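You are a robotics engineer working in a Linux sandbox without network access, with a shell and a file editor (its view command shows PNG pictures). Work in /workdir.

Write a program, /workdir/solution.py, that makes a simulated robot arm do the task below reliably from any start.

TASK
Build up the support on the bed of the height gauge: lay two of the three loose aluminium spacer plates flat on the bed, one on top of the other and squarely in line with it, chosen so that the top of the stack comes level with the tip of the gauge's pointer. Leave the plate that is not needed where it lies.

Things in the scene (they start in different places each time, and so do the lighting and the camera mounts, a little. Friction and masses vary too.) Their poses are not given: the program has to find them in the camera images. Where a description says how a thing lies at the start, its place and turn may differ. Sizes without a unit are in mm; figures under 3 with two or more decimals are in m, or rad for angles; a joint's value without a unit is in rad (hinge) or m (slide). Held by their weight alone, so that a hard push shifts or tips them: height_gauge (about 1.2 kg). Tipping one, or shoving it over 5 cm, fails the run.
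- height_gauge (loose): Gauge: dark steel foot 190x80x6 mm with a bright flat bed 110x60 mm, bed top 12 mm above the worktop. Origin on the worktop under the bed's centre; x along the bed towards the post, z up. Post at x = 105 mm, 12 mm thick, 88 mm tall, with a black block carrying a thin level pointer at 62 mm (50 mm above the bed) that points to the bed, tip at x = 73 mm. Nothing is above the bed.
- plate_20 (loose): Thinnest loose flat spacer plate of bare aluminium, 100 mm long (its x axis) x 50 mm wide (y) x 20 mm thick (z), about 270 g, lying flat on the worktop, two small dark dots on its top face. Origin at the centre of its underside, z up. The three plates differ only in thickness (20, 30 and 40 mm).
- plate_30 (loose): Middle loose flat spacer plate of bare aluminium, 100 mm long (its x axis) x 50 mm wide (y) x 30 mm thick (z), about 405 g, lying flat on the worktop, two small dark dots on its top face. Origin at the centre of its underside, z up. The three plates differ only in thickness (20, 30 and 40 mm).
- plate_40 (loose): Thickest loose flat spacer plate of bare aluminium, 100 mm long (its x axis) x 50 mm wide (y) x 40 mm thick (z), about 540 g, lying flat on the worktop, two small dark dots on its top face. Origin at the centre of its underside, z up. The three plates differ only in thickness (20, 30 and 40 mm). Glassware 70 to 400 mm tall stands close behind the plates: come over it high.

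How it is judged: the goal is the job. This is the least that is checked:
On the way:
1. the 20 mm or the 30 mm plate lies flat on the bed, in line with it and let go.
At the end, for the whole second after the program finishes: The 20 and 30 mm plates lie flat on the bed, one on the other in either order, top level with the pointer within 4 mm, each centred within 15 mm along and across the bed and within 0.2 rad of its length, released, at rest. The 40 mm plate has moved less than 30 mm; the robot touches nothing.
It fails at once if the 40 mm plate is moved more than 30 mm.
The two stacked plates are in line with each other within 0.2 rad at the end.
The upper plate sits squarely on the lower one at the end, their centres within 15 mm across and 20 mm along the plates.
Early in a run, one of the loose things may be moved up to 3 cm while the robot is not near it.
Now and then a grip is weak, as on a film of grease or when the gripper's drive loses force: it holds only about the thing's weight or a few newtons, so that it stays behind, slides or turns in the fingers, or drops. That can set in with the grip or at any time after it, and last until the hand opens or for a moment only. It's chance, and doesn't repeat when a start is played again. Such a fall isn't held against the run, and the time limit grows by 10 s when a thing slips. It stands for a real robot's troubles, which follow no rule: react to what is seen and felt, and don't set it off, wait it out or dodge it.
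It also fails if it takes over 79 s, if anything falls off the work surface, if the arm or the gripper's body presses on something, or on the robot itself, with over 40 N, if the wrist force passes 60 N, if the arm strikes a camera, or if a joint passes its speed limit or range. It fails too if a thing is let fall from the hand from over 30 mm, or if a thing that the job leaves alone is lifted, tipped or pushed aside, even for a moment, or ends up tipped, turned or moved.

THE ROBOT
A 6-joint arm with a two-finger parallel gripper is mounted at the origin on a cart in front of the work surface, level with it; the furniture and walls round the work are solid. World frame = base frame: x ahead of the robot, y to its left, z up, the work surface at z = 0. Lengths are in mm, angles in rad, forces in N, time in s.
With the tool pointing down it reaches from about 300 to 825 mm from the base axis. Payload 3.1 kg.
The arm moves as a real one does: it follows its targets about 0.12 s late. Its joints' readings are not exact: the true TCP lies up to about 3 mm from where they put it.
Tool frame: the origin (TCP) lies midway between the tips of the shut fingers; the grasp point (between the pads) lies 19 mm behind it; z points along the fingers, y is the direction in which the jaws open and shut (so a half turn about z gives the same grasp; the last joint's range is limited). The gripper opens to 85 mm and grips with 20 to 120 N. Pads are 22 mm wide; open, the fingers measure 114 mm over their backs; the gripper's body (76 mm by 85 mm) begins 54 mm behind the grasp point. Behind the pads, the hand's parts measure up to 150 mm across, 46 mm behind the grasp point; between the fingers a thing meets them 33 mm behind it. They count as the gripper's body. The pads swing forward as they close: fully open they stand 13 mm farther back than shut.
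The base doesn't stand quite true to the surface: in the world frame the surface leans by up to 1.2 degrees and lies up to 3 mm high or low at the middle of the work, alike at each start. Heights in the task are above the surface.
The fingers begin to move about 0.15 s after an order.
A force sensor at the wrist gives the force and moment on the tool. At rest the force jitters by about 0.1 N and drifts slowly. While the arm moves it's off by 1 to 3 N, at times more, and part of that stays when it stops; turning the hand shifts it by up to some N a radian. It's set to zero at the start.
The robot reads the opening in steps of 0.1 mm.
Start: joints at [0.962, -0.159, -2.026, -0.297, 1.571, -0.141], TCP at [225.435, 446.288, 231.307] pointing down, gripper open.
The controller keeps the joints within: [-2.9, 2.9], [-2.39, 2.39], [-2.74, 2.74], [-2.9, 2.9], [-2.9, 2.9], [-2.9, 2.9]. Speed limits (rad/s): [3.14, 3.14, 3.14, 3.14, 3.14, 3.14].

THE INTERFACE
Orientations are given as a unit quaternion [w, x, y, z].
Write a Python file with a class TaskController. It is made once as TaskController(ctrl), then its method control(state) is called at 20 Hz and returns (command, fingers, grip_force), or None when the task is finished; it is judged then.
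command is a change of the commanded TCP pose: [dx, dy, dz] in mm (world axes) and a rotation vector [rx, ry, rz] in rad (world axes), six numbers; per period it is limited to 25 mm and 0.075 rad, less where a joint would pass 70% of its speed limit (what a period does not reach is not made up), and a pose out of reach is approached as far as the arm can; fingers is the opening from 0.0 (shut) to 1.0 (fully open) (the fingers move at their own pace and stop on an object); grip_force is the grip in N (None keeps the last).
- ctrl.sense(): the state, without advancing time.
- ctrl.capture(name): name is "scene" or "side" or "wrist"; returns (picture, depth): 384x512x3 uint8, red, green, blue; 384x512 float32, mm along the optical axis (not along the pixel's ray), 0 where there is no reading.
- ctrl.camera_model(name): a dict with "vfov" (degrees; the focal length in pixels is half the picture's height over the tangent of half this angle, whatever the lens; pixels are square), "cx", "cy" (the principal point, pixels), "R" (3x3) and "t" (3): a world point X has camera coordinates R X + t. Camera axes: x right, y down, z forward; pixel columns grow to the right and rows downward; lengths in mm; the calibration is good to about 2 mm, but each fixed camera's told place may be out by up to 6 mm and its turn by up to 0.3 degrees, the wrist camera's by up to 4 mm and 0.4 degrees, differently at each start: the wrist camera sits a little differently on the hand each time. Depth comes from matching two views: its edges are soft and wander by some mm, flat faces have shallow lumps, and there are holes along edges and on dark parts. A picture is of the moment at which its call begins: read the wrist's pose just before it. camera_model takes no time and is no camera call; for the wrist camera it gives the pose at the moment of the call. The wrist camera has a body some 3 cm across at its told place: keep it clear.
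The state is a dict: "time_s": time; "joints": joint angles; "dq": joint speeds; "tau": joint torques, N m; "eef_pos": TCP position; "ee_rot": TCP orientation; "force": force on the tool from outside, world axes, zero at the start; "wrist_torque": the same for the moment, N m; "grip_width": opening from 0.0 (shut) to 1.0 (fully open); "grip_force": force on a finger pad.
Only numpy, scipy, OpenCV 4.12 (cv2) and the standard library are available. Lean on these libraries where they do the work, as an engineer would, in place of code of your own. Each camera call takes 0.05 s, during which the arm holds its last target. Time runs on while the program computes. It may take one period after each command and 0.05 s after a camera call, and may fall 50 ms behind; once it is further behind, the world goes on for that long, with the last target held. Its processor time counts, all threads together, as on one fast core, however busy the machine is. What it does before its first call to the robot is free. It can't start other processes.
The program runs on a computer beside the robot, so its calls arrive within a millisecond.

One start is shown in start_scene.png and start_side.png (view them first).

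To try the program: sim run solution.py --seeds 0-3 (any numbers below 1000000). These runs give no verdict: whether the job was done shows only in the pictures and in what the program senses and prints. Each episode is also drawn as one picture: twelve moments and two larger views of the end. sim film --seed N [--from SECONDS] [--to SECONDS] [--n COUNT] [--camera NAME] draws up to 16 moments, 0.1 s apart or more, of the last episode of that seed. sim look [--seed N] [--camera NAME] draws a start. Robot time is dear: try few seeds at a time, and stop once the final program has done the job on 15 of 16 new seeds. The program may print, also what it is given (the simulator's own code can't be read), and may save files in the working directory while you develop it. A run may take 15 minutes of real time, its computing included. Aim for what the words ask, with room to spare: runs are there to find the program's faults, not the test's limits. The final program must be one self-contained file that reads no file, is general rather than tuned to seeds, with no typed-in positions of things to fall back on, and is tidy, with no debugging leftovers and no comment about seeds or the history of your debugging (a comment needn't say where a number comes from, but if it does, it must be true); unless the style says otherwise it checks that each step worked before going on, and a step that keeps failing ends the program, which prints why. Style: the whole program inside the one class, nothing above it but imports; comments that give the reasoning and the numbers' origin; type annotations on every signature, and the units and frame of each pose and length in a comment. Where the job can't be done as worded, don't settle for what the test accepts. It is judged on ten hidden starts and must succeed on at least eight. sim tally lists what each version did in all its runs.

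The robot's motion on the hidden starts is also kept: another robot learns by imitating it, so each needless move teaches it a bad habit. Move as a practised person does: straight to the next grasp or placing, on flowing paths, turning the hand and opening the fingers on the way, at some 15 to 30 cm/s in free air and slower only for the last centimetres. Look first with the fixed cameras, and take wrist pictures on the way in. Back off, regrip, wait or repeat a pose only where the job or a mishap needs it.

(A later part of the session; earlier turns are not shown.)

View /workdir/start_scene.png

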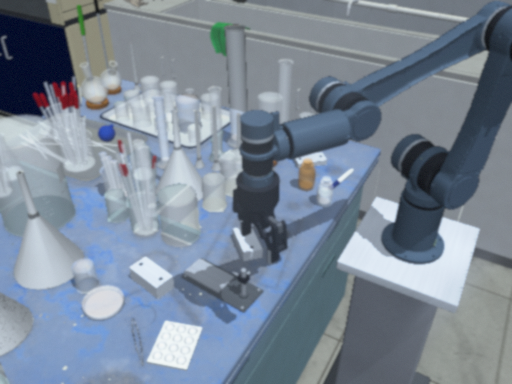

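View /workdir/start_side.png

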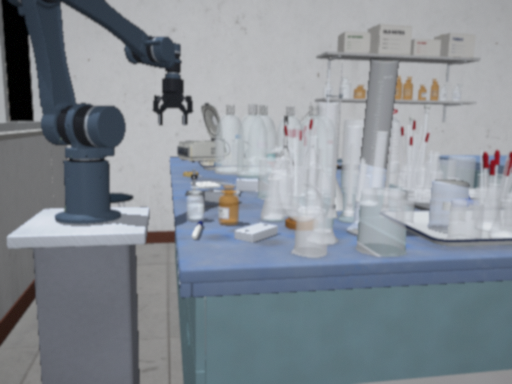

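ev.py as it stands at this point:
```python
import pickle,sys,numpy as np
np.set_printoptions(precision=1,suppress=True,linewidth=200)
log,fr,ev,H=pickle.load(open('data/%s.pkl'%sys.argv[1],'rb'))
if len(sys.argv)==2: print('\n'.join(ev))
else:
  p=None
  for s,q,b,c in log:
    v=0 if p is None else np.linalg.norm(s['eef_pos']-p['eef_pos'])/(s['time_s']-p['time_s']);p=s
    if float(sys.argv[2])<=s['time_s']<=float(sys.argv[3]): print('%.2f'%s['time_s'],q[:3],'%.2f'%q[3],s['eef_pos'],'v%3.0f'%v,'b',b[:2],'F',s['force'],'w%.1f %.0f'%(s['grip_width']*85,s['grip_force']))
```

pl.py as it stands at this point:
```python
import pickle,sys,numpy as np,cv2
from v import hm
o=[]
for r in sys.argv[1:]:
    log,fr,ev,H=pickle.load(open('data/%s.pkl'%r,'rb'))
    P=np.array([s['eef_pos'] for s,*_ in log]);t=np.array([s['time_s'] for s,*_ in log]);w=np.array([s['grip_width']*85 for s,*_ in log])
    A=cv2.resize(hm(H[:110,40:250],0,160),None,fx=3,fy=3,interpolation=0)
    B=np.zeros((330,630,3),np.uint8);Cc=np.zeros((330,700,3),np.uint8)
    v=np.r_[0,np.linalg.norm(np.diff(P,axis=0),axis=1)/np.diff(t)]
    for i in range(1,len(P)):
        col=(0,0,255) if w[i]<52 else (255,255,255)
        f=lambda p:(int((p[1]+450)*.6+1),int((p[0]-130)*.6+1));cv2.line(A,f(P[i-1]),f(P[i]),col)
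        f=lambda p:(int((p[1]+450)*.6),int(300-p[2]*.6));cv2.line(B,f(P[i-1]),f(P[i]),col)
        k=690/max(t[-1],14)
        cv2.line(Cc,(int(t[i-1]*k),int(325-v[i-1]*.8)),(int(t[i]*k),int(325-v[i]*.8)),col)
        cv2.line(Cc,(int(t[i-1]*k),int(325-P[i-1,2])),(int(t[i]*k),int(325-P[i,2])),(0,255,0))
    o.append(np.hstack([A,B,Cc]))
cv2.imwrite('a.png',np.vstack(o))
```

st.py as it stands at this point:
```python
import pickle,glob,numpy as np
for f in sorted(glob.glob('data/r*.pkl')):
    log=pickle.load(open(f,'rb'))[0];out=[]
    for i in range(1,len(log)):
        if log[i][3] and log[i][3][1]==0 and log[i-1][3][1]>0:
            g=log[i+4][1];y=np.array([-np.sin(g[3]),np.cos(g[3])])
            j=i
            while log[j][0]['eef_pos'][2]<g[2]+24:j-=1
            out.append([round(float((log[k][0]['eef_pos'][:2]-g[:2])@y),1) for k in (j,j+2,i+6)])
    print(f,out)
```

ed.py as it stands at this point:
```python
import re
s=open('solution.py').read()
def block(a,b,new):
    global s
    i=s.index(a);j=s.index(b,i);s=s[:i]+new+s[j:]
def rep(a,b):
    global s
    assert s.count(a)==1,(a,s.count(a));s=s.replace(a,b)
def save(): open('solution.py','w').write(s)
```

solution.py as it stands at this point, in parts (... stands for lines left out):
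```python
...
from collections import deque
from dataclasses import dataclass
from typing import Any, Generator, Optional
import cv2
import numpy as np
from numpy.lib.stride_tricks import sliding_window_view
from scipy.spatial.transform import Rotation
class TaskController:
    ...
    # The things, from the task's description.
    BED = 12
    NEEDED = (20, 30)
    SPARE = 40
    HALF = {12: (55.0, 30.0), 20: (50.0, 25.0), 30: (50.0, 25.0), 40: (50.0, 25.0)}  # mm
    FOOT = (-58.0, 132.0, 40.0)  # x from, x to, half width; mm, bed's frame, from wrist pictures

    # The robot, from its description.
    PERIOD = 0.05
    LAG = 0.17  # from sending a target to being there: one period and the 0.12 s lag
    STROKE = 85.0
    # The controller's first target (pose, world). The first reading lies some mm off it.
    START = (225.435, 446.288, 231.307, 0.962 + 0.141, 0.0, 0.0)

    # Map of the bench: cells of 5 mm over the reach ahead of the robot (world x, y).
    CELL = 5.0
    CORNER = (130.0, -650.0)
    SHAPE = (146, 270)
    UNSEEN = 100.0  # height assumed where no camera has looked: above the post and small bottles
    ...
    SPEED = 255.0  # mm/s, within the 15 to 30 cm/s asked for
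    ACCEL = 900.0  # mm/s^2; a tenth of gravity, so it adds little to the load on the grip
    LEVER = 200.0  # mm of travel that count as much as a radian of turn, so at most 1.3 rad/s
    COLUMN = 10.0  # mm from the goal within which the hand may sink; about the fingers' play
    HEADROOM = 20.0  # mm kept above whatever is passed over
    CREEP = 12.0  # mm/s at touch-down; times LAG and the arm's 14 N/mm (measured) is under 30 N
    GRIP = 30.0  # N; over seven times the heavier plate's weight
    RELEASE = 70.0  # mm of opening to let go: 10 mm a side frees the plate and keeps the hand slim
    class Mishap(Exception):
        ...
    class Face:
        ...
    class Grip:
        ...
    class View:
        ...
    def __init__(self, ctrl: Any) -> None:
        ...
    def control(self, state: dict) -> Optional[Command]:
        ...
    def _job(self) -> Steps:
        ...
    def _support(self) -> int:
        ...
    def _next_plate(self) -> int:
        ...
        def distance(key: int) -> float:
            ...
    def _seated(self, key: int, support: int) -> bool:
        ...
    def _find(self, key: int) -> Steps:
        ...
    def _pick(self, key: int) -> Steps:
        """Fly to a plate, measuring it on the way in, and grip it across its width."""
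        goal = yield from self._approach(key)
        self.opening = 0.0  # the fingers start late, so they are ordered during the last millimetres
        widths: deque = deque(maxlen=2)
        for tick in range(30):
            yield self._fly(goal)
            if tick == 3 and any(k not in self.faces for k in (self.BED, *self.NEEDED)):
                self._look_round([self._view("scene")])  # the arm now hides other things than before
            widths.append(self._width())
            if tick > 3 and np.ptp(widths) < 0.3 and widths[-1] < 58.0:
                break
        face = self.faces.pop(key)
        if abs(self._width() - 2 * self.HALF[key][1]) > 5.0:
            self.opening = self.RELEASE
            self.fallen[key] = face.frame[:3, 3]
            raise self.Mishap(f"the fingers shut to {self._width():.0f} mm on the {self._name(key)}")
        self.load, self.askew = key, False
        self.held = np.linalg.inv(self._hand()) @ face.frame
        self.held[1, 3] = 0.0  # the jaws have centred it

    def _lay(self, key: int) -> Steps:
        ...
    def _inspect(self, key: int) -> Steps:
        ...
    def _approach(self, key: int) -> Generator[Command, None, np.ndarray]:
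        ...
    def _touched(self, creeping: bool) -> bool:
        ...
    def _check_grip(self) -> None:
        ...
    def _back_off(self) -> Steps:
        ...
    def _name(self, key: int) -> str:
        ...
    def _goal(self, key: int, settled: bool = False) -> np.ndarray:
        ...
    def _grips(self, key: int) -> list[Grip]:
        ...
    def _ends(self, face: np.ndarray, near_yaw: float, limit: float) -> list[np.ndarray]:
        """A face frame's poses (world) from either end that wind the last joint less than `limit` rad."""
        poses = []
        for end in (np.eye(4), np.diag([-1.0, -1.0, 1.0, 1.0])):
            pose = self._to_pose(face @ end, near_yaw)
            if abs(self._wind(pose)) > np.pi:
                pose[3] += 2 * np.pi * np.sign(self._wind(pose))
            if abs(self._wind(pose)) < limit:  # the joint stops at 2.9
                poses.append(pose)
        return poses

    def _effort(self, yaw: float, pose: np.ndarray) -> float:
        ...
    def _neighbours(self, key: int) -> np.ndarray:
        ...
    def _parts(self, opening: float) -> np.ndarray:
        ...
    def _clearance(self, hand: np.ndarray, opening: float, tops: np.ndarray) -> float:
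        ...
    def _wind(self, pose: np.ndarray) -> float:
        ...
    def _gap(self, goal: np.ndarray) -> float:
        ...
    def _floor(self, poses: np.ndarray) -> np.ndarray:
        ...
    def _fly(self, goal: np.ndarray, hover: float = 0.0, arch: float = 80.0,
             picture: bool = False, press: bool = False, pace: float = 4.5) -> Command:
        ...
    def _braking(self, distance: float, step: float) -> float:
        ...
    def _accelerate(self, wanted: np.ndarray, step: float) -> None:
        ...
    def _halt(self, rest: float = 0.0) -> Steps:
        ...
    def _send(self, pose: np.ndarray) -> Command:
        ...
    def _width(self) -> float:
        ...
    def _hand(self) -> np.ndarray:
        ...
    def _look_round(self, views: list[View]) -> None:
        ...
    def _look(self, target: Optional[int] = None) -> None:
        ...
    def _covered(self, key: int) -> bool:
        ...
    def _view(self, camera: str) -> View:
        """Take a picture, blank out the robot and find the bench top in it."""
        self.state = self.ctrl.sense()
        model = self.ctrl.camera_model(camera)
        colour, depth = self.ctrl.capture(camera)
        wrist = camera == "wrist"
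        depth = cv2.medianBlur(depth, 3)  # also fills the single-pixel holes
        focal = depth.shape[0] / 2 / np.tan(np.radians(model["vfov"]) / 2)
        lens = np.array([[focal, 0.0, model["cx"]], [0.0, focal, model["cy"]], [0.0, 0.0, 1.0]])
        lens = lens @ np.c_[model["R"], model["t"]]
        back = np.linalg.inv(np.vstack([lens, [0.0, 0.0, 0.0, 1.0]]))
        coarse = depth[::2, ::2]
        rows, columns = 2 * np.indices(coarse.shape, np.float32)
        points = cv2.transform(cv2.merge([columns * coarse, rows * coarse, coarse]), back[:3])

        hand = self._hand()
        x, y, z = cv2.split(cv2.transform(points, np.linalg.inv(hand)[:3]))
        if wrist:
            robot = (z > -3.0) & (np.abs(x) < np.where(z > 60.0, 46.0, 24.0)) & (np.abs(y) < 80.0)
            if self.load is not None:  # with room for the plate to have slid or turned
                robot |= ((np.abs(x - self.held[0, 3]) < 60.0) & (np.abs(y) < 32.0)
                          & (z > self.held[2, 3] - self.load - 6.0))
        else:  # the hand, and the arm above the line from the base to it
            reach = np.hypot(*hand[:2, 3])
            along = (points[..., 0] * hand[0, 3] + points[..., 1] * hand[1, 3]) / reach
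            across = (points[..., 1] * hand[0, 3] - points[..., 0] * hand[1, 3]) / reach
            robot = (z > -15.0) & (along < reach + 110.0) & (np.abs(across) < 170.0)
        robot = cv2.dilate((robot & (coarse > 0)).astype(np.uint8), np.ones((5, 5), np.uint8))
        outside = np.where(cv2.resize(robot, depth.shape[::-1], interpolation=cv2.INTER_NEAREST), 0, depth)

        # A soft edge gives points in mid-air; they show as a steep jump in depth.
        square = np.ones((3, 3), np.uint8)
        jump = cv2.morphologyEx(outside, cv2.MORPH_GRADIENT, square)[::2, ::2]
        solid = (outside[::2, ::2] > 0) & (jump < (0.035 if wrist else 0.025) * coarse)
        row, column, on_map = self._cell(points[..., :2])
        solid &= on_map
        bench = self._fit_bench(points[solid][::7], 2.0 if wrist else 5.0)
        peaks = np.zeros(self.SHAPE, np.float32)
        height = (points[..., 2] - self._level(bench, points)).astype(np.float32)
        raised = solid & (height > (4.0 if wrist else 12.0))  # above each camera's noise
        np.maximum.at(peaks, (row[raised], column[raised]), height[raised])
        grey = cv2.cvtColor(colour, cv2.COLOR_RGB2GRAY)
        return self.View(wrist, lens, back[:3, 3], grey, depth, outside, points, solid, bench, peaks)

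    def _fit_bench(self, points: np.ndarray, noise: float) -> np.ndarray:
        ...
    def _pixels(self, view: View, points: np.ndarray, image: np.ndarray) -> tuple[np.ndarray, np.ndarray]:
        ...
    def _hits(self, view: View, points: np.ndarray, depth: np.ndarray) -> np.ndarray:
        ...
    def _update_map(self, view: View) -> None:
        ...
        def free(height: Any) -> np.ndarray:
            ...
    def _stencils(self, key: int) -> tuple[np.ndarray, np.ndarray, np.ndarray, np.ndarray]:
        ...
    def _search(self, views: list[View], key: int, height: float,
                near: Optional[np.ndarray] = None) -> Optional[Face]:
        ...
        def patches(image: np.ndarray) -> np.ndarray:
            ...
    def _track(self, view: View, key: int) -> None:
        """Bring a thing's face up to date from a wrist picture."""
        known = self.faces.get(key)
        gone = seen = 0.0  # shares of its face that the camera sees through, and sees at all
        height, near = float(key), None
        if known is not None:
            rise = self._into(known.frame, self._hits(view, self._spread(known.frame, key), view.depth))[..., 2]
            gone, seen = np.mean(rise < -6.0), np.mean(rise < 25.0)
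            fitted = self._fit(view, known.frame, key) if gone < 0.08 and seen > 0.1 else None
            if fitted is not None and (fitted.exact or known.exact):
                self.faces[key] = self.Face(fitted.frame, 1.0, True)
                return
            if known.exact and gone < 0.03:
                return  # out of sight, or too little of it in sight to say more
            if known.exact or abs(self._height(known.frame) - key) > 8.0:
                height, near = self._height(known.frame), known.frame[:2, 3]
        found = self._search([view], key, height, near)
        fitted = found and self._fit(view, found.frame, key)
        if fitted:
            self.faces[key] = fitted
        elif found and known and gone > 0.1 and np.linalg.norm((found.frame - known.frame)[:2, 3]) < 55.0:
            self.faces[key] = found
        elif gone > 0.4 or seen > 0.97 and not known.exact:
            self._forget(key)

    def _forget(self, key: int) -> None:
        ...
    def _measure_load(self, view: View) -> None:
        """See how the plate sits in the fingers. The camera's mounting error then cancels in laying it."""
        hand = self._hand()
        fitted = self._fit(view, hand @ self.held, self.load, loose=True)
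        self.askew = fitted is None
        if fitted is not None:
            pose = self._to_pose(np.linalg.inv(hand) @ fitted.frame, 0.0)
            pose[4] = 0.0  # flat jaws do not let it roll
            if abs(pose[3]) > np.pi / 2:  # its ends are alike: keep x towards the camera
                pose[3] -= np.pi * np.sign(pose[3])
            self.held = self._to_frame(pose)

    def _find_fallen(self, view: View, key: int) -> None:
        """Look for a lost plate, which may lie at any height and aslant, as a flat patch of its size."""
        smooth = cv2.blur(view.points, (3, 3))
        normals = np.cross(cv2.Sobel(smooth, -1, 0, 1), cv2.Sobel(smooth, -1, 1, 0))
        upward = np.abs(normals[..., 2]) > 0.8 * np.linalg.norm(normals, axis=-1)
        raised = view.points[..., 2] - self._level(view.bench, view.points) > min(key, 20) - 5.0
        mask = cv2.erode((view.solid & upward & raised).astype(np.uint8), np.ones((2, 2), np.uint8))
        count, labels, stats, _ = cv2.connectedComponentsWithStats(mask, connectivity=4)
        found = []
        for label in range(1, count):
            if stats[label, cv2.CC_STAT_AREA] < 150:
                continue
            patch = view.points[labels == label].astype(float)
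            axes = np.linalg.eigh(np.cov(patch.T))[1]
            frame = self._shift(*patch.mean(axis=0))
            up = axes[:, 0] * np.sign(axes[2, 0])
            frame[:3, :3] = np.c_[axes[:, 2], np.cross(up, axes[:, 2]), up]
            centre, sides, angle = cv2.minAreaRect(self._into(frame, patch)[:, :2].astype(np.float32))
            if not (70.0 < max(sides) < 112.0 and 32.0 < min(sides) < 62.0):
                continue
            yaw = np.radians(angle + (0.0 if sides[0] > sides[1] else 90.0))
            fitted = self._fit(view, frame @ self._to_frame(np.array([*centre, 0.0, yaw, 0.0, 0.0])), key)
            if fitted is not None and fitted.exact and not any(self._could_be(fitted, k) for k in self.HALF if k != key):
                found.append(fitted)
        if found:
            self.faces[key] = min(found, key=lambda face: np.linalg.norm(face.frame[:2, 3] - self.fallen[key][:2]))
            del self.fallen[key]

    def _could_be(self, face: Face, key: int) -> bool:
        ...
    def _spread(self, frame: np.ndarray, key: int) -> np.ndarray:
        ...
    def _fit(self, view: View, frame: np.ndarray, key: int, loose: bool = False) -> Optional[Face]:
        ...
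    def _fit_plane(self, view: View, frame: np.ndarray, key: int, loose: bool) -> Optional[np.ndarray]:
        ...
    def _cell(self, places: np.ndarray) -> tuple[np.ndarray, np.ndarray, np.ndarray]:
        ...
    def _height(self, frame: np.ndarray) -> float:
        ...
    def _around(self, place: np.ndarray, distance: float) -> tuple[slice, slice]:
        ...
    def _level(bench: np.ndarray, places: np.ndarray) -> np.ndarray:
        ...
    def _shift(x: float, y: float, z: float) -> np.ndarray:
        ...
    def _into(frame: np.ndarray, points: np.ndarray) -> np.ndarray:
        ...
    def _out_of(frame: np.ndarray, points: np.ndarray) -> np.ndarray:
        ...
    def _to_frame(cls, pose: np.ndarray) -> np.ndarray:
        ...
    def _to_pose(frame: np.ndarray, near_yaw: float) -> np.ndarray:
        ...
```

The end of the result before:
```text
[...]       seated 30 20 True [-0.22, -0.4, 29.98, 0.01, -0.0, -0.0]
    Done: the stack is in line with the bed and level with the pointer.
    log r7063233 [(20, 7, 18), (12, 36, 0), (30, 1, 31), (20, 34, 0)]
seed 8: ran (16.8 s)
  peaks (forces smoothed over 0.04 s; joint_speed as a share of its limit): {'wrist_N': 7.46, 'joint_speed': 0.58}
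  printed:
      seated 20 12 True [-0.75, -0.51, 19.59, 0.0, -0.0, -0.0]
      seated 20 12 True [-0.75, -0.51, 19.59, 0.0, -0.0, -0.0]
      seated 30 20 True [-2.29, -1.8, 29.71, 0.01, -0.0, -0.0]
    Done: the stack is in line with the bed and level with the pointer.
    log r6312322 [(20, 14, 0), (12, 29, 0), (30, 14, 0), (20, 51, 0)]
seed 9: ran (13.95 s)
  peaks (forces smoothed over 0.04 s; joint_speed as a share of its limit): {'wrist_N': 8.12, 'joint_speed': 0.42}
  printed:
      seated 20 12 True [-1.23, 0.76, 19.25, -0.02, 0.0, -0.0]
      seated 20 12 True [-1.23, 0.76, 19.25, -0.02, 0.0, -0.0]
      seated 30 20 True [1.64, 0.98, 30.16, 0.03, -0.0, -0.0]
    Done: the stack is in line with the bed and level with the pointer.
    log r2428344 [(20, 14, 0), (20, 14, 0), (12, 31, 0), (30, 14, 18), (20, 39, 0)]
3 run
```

```bash
cd /workdir; for r in r7063233 r6312322 r2428344; do echo $r; python3 ev.py $r | sed 's/@\(\[[^]]*\]\).*\(30[cE][^|]*\).*/@\1 \2/' | cut -c1-110; done; python3 pl.py r7063233 r6312322 r2428344; python3 st.py | grep -E 'r7063233|r6312322|r2428344'
```

View /workdir/a.png

```text
r7063233
0.10 look(None) 684ms @[220. 445. 226.] 12E h11.9 [392.21, 434.63, 3.02] | 20E h19.8 [451.04, 221.29, 2.37]
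     goal [429.38, 242.34, 9.65, -0.77, 0.01, 0.01] room 4.7 open 72 pen 25.0
1.02 look(20) 42ms @[303. 367. 183.] 30c h31.2 [400.0, -265.0, 2.88]
     goal [428.38, 241.27, 8.96, -0.78, 0.01, 0.01] room 8.7 open 72 pen 25.0
1.57 look(20) 59ms @[379. 291. 128.] 30E h29.9 [431.67, 91.66, 0.9]
     goal [435.42, 232.42, 8.29, -0.79, 0.01, 0.01] room 7.5 open 72 pen 18.0
2.27 look(20) 38ms @[437. 232.  64.] 30E h29.9 [431.81, 90.14, 0.91]
     goal [435.18, 230.22, 7.79, -0.78, 0.01, 0.01] room 6.6 open 72 pen 18.0
     goal [410.52, 428.8, 24.06, 3.03, 0.01, 0.02] room 36.0 open 70 pen 0.0
6.12 look(12) 33ms @[412. 396.  99.] 30E h29.0 [431.81, 90.14, 0.91] held [20.21, 0.67, 13.94, -0.01, 0.0, 0.0
     goal [411.56, 429.47, 23.89, 3.03, 0.01, 0.01] room 36.0 open 70 pen 0.0
6.57 look(12) 65ms @[410. 422.  71.] 30E h29.8 [431.81, 90.14, 0.91] held [20.55, 0.26, 13.97, 0.0, -0.0, 0.01
     goal [411.84, 428.86, 23.87, 3.02, 0.01, 0.01] room 36.0 open 70 pen 0.0
7.52 look(20) 29ms @[412. 429.  23.] 30E h29.9 [431.81, 90.14, 0.91]
     goal [425.4, 82.52, 6.29, 0.91, 0.01, 0.01] room 13.6 open 80 pen 7.0
8.62 look(30) 45ms @[415. 290. 118.] 30E h28.6 [431.81, 90.14, 0.91]
     goal [425.4, 82.52, 6.29, 0.91, 0.01, 0.01] room 11.4 open 80 pen 7.0
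9.17 look(30) 39ms @[422. 174. 121.] 30E h29.9 [452.5, 98.16, 0.9]
     goal [431.35, 76.54, 7.35, 0.9, 0.0, 0.01] room 4.4 open 72 pen 31.0
10.07 look(30) 42ms @[432.  76.  69.] 30E h29.9 [451.34, 97.35, 0.91]
     goal [430.15, 75.68, 6.49, 0.91, 0.0, 0.01] room 1.4 open 72 pen 31.0
     goal [361.48, 432.97, 43.01, -0.12, 0.0, 0.0] room 32.8 open 70 pen 0.0
12.72 look(20) 31ms @[376. 329. 117.] 12E h11.5 [391.48, 431.16, 3.02] | 20E h31.9 [392.83, 431.28, 3.01] held
     goal [362.34, 434.16, 44.37, -0.1, 0.01, 0.0] room 34.2 open 70 pen 0.0
13.17 look(20) 37ms @[359. 423.  92.] 12E h11.6 [391.48, 431.16, 3.02] | 20E h32.0 [392.83, 431.28, 3.01] held
     goal [362.6, 434.37, 44.42, -0.11, 0.01, 0.0] room 34.5 open 70 pen 0.0
14.82 look(30) 40ms @[361. 434. 125.] 30E h61.9 [393.47, 431.38, -0.12]
r6312322
0.10 look(None) 505ms @[220. 445. 226.] 12E h11.9 [447.29, 460.02, -2.98] | 20E h19.9 [412.53, 328.44, 2.34] |
     goal [412.43, 328.6, 10.16, 2.34, 0.01, 0.01] room 14.3 open 80 pen 0.0
0.75 look(20) 53ms @[294. 402. 183.] 30c h30.3 [385.0, -250.0, 1.83] 
     goal [450.25, 310.18, 9.31, 2.33, 0.01, 0.01] room 3.2 open 80 pen 21.0
1.25 look(20) 40ms @[398. 336. 114.] 30c h31.7 [385.0, -250.0, 1.83] 
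     goal [428.56, 330.95, 8.66, 2.33, 0.01, 0.01] room 14.4 open 80 pen 0.0
2.15 look(20) 31ms @[431. 336.  67.] 30c h32.2 [385.0, -250.0, 1.83] 
     goal [428.49, 330.42, 8.19, 2.33, 0.01, 0.01] room 14.4 open 80 pen 0.0
     goal [444.35, 456.55, 23.42, 3.3, 0.01, 0.01] room 27.3 open 70 pen 0.0
3.70 look(12) 33ms @[436. 387. 100.] 30c h33.2 [385.0, -250.0, 1.83] 
     goal [444.16, 457.8, 23.67, 3.31, 0.01, 0.01] room 28.1 open 70 pen 0.0
4.10 look(12) 52ms @[441. 445.  75.] 30c h34.1 [385.0, -250.0, 1.83] 
     goal [445.34, 458.09, 23.68, 3.3, 0.01, 0.01] room 28.5 open 70 pen 0.0
5.15 look(20) 43ms @[445. 458.  22.] 30c h34.4 [385.0, -250.0, 1.83] 
     goal [384.83, -249.75, 4.85, -1.31, 0.01, 0.01] room inf open 80 pen 0.0
5.85 look(30) 39ms @[440. 380. 120.] 30c h33.1 [385.0, -250.0, 1.83] 
     goal [384.83, -249.75, 4.85, -1.31, 0.01, 0.01] room inf open 80 pen 0.0
6.50 look(30) 32ms @[429. 251. 121.] 30c h31.0 [385.0, -250.0, 1.83] 
     goal [384.83, -249.75, 4.85, -1.31, 0.01, 0.01] room inf open 80 pen 0.0
7.20 look(30) 37ms @[420. 113. 123.] 30c h29.5 [385.0, -250.0, 1.83] 
     goal [384.83, -249.75, 4.85, -1.31, 0.01, 0.01] room inf open 80 pen 0.0
7.90 look(30) 50ms @[408. -26. 123.] 30E h30.1 [385.36, -229.04, 2.26] 
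     goal [385.07, -228.96, 5.23, -0.88, 0.0, 0.01] room 14.5 open 80 pen 0.0
8.35 look(30) 25ms @[ 394. -132.  119.] 30E h30.0 [384.81, -229.92, 2.25] 
     goal [384.45, -229.84, 4.42, -0.89, 0.0, 0.01] room 14.4 open 80 pen 0.0
8.85 look(30) 24ms @[ 387. -233.   75.] 30E h30.0 [384.21, -230.78, 2.26] 
     goal [383.81, -230.68, 3.48, -0.88, 0.0, 0.02] room 14.4 open 80 pen 0.0
     goal [446.21, 456.88, 43.92, 3.3, 0.01, 0.01] room 55.3 open 70 pen 0.0
13.15 look(20) 38ms @[434. 375. 120.] 12E h11.9 [448.62, 457.52, -2.99] | 20E h31.9 [448.89, 457.49, -2.98] | 
     goal [445.8, 457.43, 44.35, 3.3, 0.01, 0.01] room 50.7 open 70 pen 0.0
13.55 look(20) 33ms @[439. 446.  95.] 12E h12.2 [448.62, 457.52, -2.99] | 20E h32.3 [448.89, 457.49, -2.98] | 
     goal [445.92, 457.96, 44.38, 3.33, 0.01, 0.01] room 51.1 open 70 pen 0.0
15.45 look(30) 27ms @[445. 457. 123.] 30E h62.0 [451.04, 459.3, -2.96] 
r2428344
0.10 look(None) 65ms @[220. 445. 226.] 12c h11.9 [431.24, 135.84, -2.98] | 20E h19.9 [329.38, 402.94, 1.37] | 
     goal [329.27, 403.19, 11.93, 1.37, 0.02, 0.01] room 14.3 open 80 pen 0.0
0.55 look(20) 39ms @[260. 431. 192.] 30c h30.0 [435.0, -265.0, 1.05] 
     goal [329.31, 402.22, 11.7, 1.38, 0.01, 0.01] room 14.3 open 80 pen 0.0
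1.10 look(20) 40ms @[332. 399.  66.] 30c h30.5 [435.0, -265.0, 1.05] 
     goal [315.36, 420.51, 11.17, 1.38, 0.01, 0.01] room 14.3 open 80 pen 0.0
     goal [315.36, 420.51, 11.17, 1.38, 0.01, 0.01] room 14.3 open 80 pen 0.0
1.60 look(20) 35ms @[317. 417.  58.] 30c h30.8 [435.0, -265.0, 1.05] 
     goal [315.35, 421.05, 11.16, 1.38, 0.01, 0.01] room 14.3 open 80 pen 0.0
     goal [432.83, 134.73, 20.88, 0.15, 0.02, 0.0] room 37.3 open 70 pen 0.0
3.65 look(12) 48ms @[394. 229. 127.] 30c h27.7 [435.0, -265.0, 1.05] 
     goal [431.97, 132.94, 21.17, 0.16, 0.01, 0.0] room 32.1 open 70 pen 0.0
4.30 look(12) 71ms @[433. 129.  84.] 30c h27.0 [435.0, -265.0, 1.05] 
     goal [429.12, 131.51, 21.18, 0.14, 0.01, 0.0] room 31.1 open 70 pen 0.0
5.30 look(20) 45ms @[428. 132.  20.] 30c h27.3 [435.0, -265.0, 1.05] 
     goal [434.83, -264.6, 1.09, 1.05, 0.02, 0.01] room inf open 80 pen 0.0
5.95 look(30) 32ms @[426.  86. 118.] 30c h26.9 [435.0, -265.0, 1.05] 
     goal [434.83, -264.6, 1.09, 1.05, 0.02, 0.01] room inf open 80 pen 0.0
6.45 look(30) 49ms @[430. -15. 216.] 30E h30.0 [446.94, -250.53, 0.94] 
     goal [444.36, -248.56, 4.23, 0.94, 0.01, 0.01] room 4.9 open 72 pen 10.0
6.95 look(30) 41ms @[ 436. -135.  255.] 30E h29.9 [445.55, -250.43, 0.92] 
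     goal [433.24, -266.15, 3.69, 0.92, 0.01, 0.01] room 13.8 open 72 pen 18.0
7.95 look(30) 50ms @[ 435. -265.   74.] 30E h30.0 [443.11, -250.83, 0.92] 
     goal [430.77, -266.57, 2.82, 0.92, 0.01, 0.01] room 14.3 open 72 pen 18.0
     goal [408.63, 123.11, 40.78, 0.12, 0.0, 0.01] room 39.0 open 70 pen 0.0
10.45 look(20) 60ms @[414.  20. 145.] 12E h12.1 [426.69, 128.63, -2.98] | 20E h32.0 [428.22, 126.59, 0.14] | 4
     goal [409.5, 125.94, 41.37, 0.12, 0.01, 0.0] room 38.8 open 70 pen 0.0
10.95 look(20) 33ms @[409. 124.  93.] 12E h12.1 [426.69, 128.63, -2.98] | 20E h31.9 [428.22, 126.59, 0.14] | 4
     goal [409.69, 125.56, 41.37, 0.13, 0.01, 0.0] room 39.0 open 70 pen 0.0
12.60 look(30) 37ms @[408. 125. 122.] 30E h61.9 [429.88, 127.57, 0.17] 
data/r2428344.pkl [[0.6, 1.1, 1.5], [-1.2, 0.1, -0.3]]
data/r6312322.pkl [[-4.2, -3.4, -2.1], [-0.2, -1.0, -1.3]]
data/r7063233.pkl [[2.1, 0.7, 0.7], [-0.2, -0.3, -0.6]]
```

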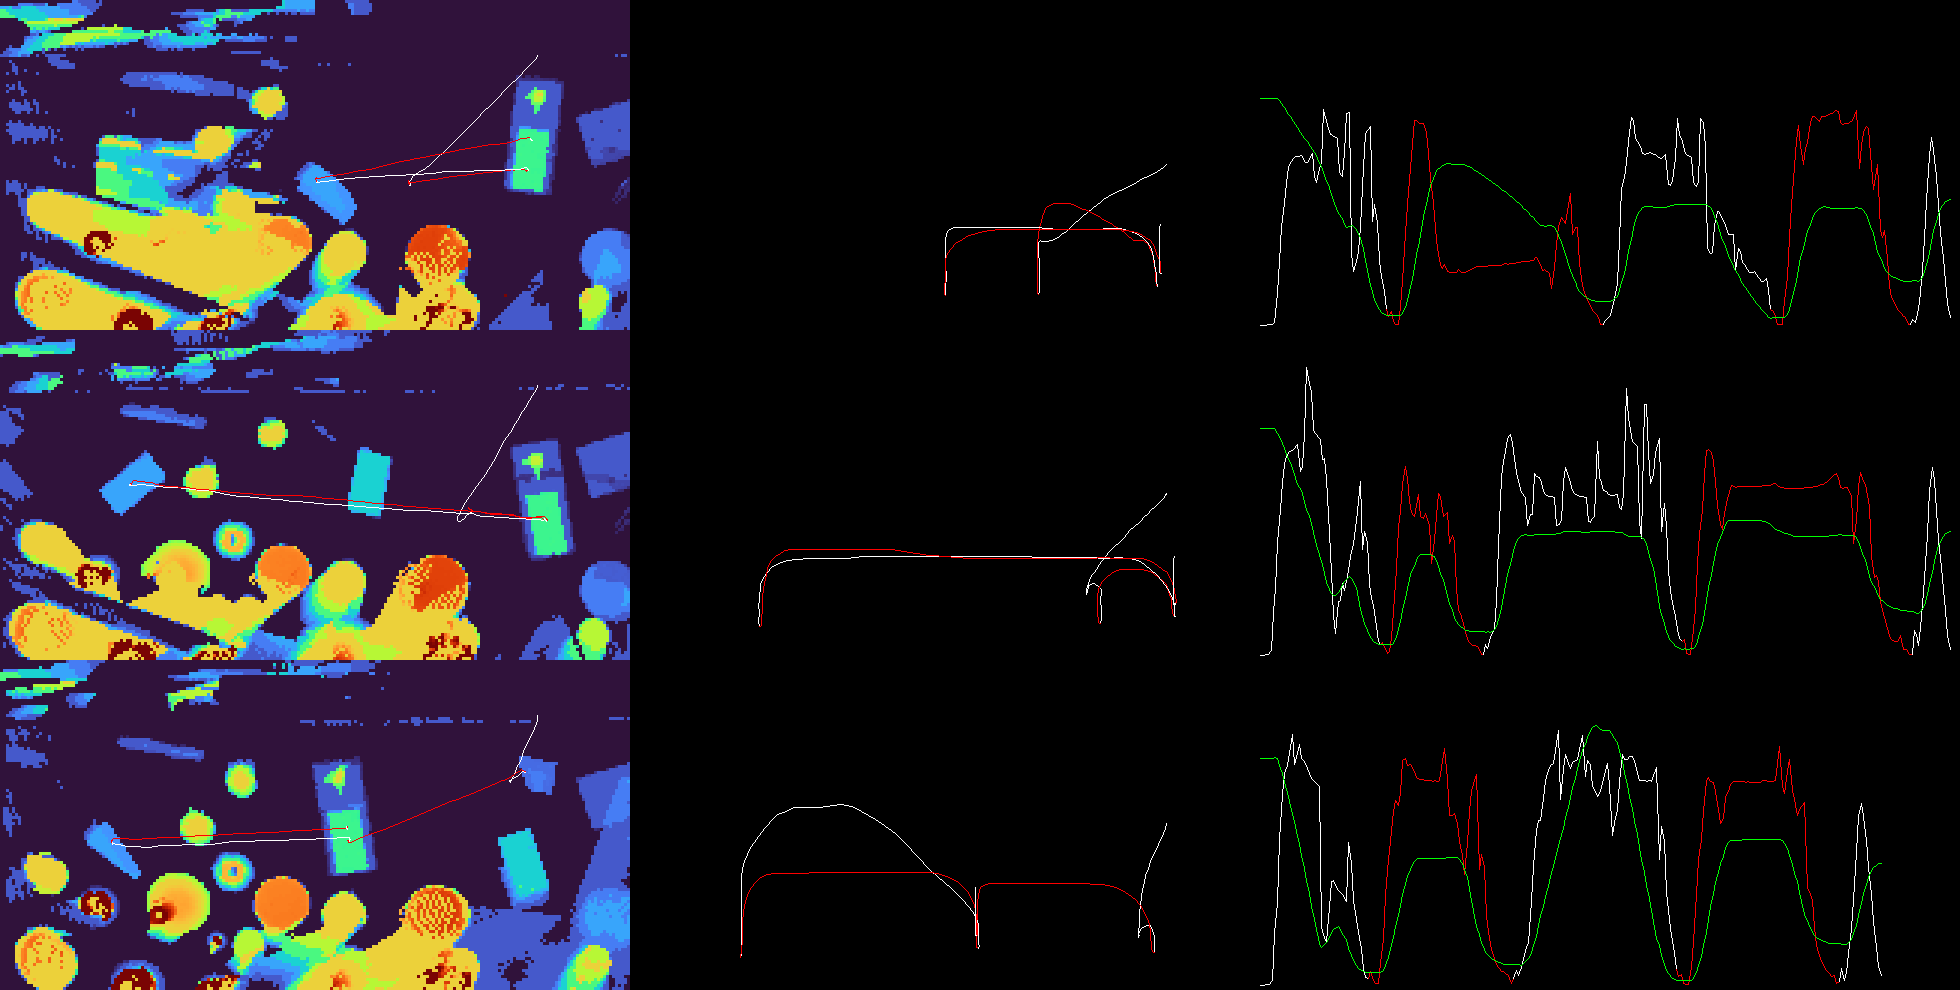

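```bash
cd /workdir; cat > e8.py <<'E'
import ed
from ed import block,rep
rep('''        self.held = np.linalg.inv(self._hand()) @ face.frame
''','''        self._erase(face.frame, key)
        self._hold(face.frame)
''')
block("        hand = self._hand()\n        fitted = self._fit(view, hand @","    def _find_fallen(",'''        fitted = self._fit(view, self._hand() @ self.held, self.load, loose=True)
        self.askew = fitted is None
        if fitted is not None:
            self._hold(fitted.frame)

    def _hold(self, face: np.ndarray) -> None:
        """Note where the load, whose face frame (world, mm) is given, sits in the hand."""
        offset = np.linalg.inv(self._hand()) @ face
        if offset[0, 0] < 0.0:  # its ends are alike: keep its x along the hand's
            offset = offset @ self.HALF_TURN
        pose = self._to_pose(offset, 0.0)
        pose[4] = 0.0  # flat jaws do not let it roll
        self.held = self._to_frame(pose)

    def _erase(self, face: np.ndarray, key: int) -> None:
        """Take a plate off the map where its face frame (world, mm) was, with the blur round it."""
        local = (self.cells - face[:2, 3]) @ face[:2, :2]
        top = self._height(face)
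        there = (np.abs(local) < np.add(self.HALF[key], 16.0)).all(axis=-1) & (self.things < top + 4.0)
        self.things[there] = np.minimum(self.things[there], max(top - key, 0.0))

''')
rep("(np.eye(4), np.diag([-1.0, -1.0, 1.0, 1.0]))","(np.eye(4), self.HALF_TURN)")
rep('''
    # The robot, from''','''    HALF_TURN = np.diag([-1.0, -1.0, 1.0, 1.0])  # a face taken from its other end

    # The robot, from''')
rep('''        if fitted:
            self.faces[key] = fitted
''','''        if fitted:
            if known and known.exact and key != self.BED:  # it has been moved
                self._erase(known.frame, key)
                self._update_map(view)
            self.faces[key] = fitted
''')
ed.save()
E
python3 e8.py
cat > inj.txt <<'E'

_B2=TaskController
class TaskController(_B2):
    def control(self,s):
        c=super().control(s)
        if c is None: return c
        if not hasattr(self,'plan'): self.plan=dict(PLAN); self.left=0; self.t0=None
        if self.load is None: self.t0=None
        elif self.t0 is None: self.t0=s['time_s']
        n=len(self.stack)
        if self.t0 is not None and n in self.plan and s['time_s']-self.t0>=self.plan[n][0]:
            self.left=self.plan.pop(n)[1]; print('  inject at',round(s['time_s'],2),np.round(s['eef_pos']))
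        if self.left>0:
            self.left-=1; return c[0],0.62,c[2]
        return c
E
(cat solution.py wrap.txt; echo "PLAN={0:(0,9),1:(1.9,4)}"; cat inj.txt) > devA.py; sim run devA.py --seeds 8
```

```text
seed 8: stopped at 52.30 s: the program stopped with an error, or used up its computing time (52.3 s)
  peaks (forces smoothed over 0.04 s; joint_speed as a share of its limit): {'wrist_N': 6.87, 'joint_speed': 0.59}
  printed:
    Traceback (most recent call last):
      File "/workdir/devA.py", line 1063, in control
        c=super().control(s)
      File "/workdir/devA.py", line 1056, in control
        pickle.dump((self.log,self.rec.fr,self.ev,self.heights),open('/workdir/data/%s.pkl'%n,'wb'))
        ~~~~~~~~~~~^^^^^^^^^^^^^^^^^^^^^^^^^^^^^^^^^^^^^^^^^^^^^^^^^^^^^^^^^^^^^^^^^^^^^^^^^^^^^^^^^
    OSError: [Errno 27] File too large
      inject at 2.15 [428. 332.   9.]
    3.2 s: the 20 mm plate slipped out of the fingers
      seated 20 12 True [0.38, -0.21, 19.62, -0.0, -0.0, -0.0]
      seated 20 12 True [0.38, -0.21, 19.62, -0.0, -0.0, -0.0]
      inject at 13.35 [407.  61. 123.]
    14.2 s: the 30 mm plate slipped out of the fingers
      seated 20 12 True [0.86, -1.55, 19.97, 0.02, -0.0, -0.0]
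    20.2 s: no 30 mm plate is to be seen lying flat
      seated 20 12 True [1.89, -2.9, 21.26, 0.02, 0.0, -0.0]
    26.6 s: no 30 mm plate is to be seen lying flat
      seated 20 12 True [1.59, -2.69, 21.23, 0.02, 0.0, -0.0]
    33.0 s: no 30 mm plate is to be seen lying flat
      seated 20 12 True [2.24, -3.18, 21.19, 0.03, 0.0, -0.0]
    39.5 s: no 30 mm plate is to be seen lying flat
      seated 20 12 True [1.75, -2.07, 20.84, -0.01, 0.0, -0.0]
    45.9 s: no 30 mm plate is to be seen lying flat
      seated 20 12 True [1.97, -3.26, 21.27, 0.03, 0.0, -0.0]
    52.2 s: no 30 mm plate is to be seen lying flat
    Giving up: no 30 mm plate is to be seen lying flat
    log r2950508 [(20, 14, 0), (20, 14, 0), (12, 29, 0), (30, 14, 0)]
seed 8 drawn, picture: /workdir/pics/film_22_8.png
1 run
```

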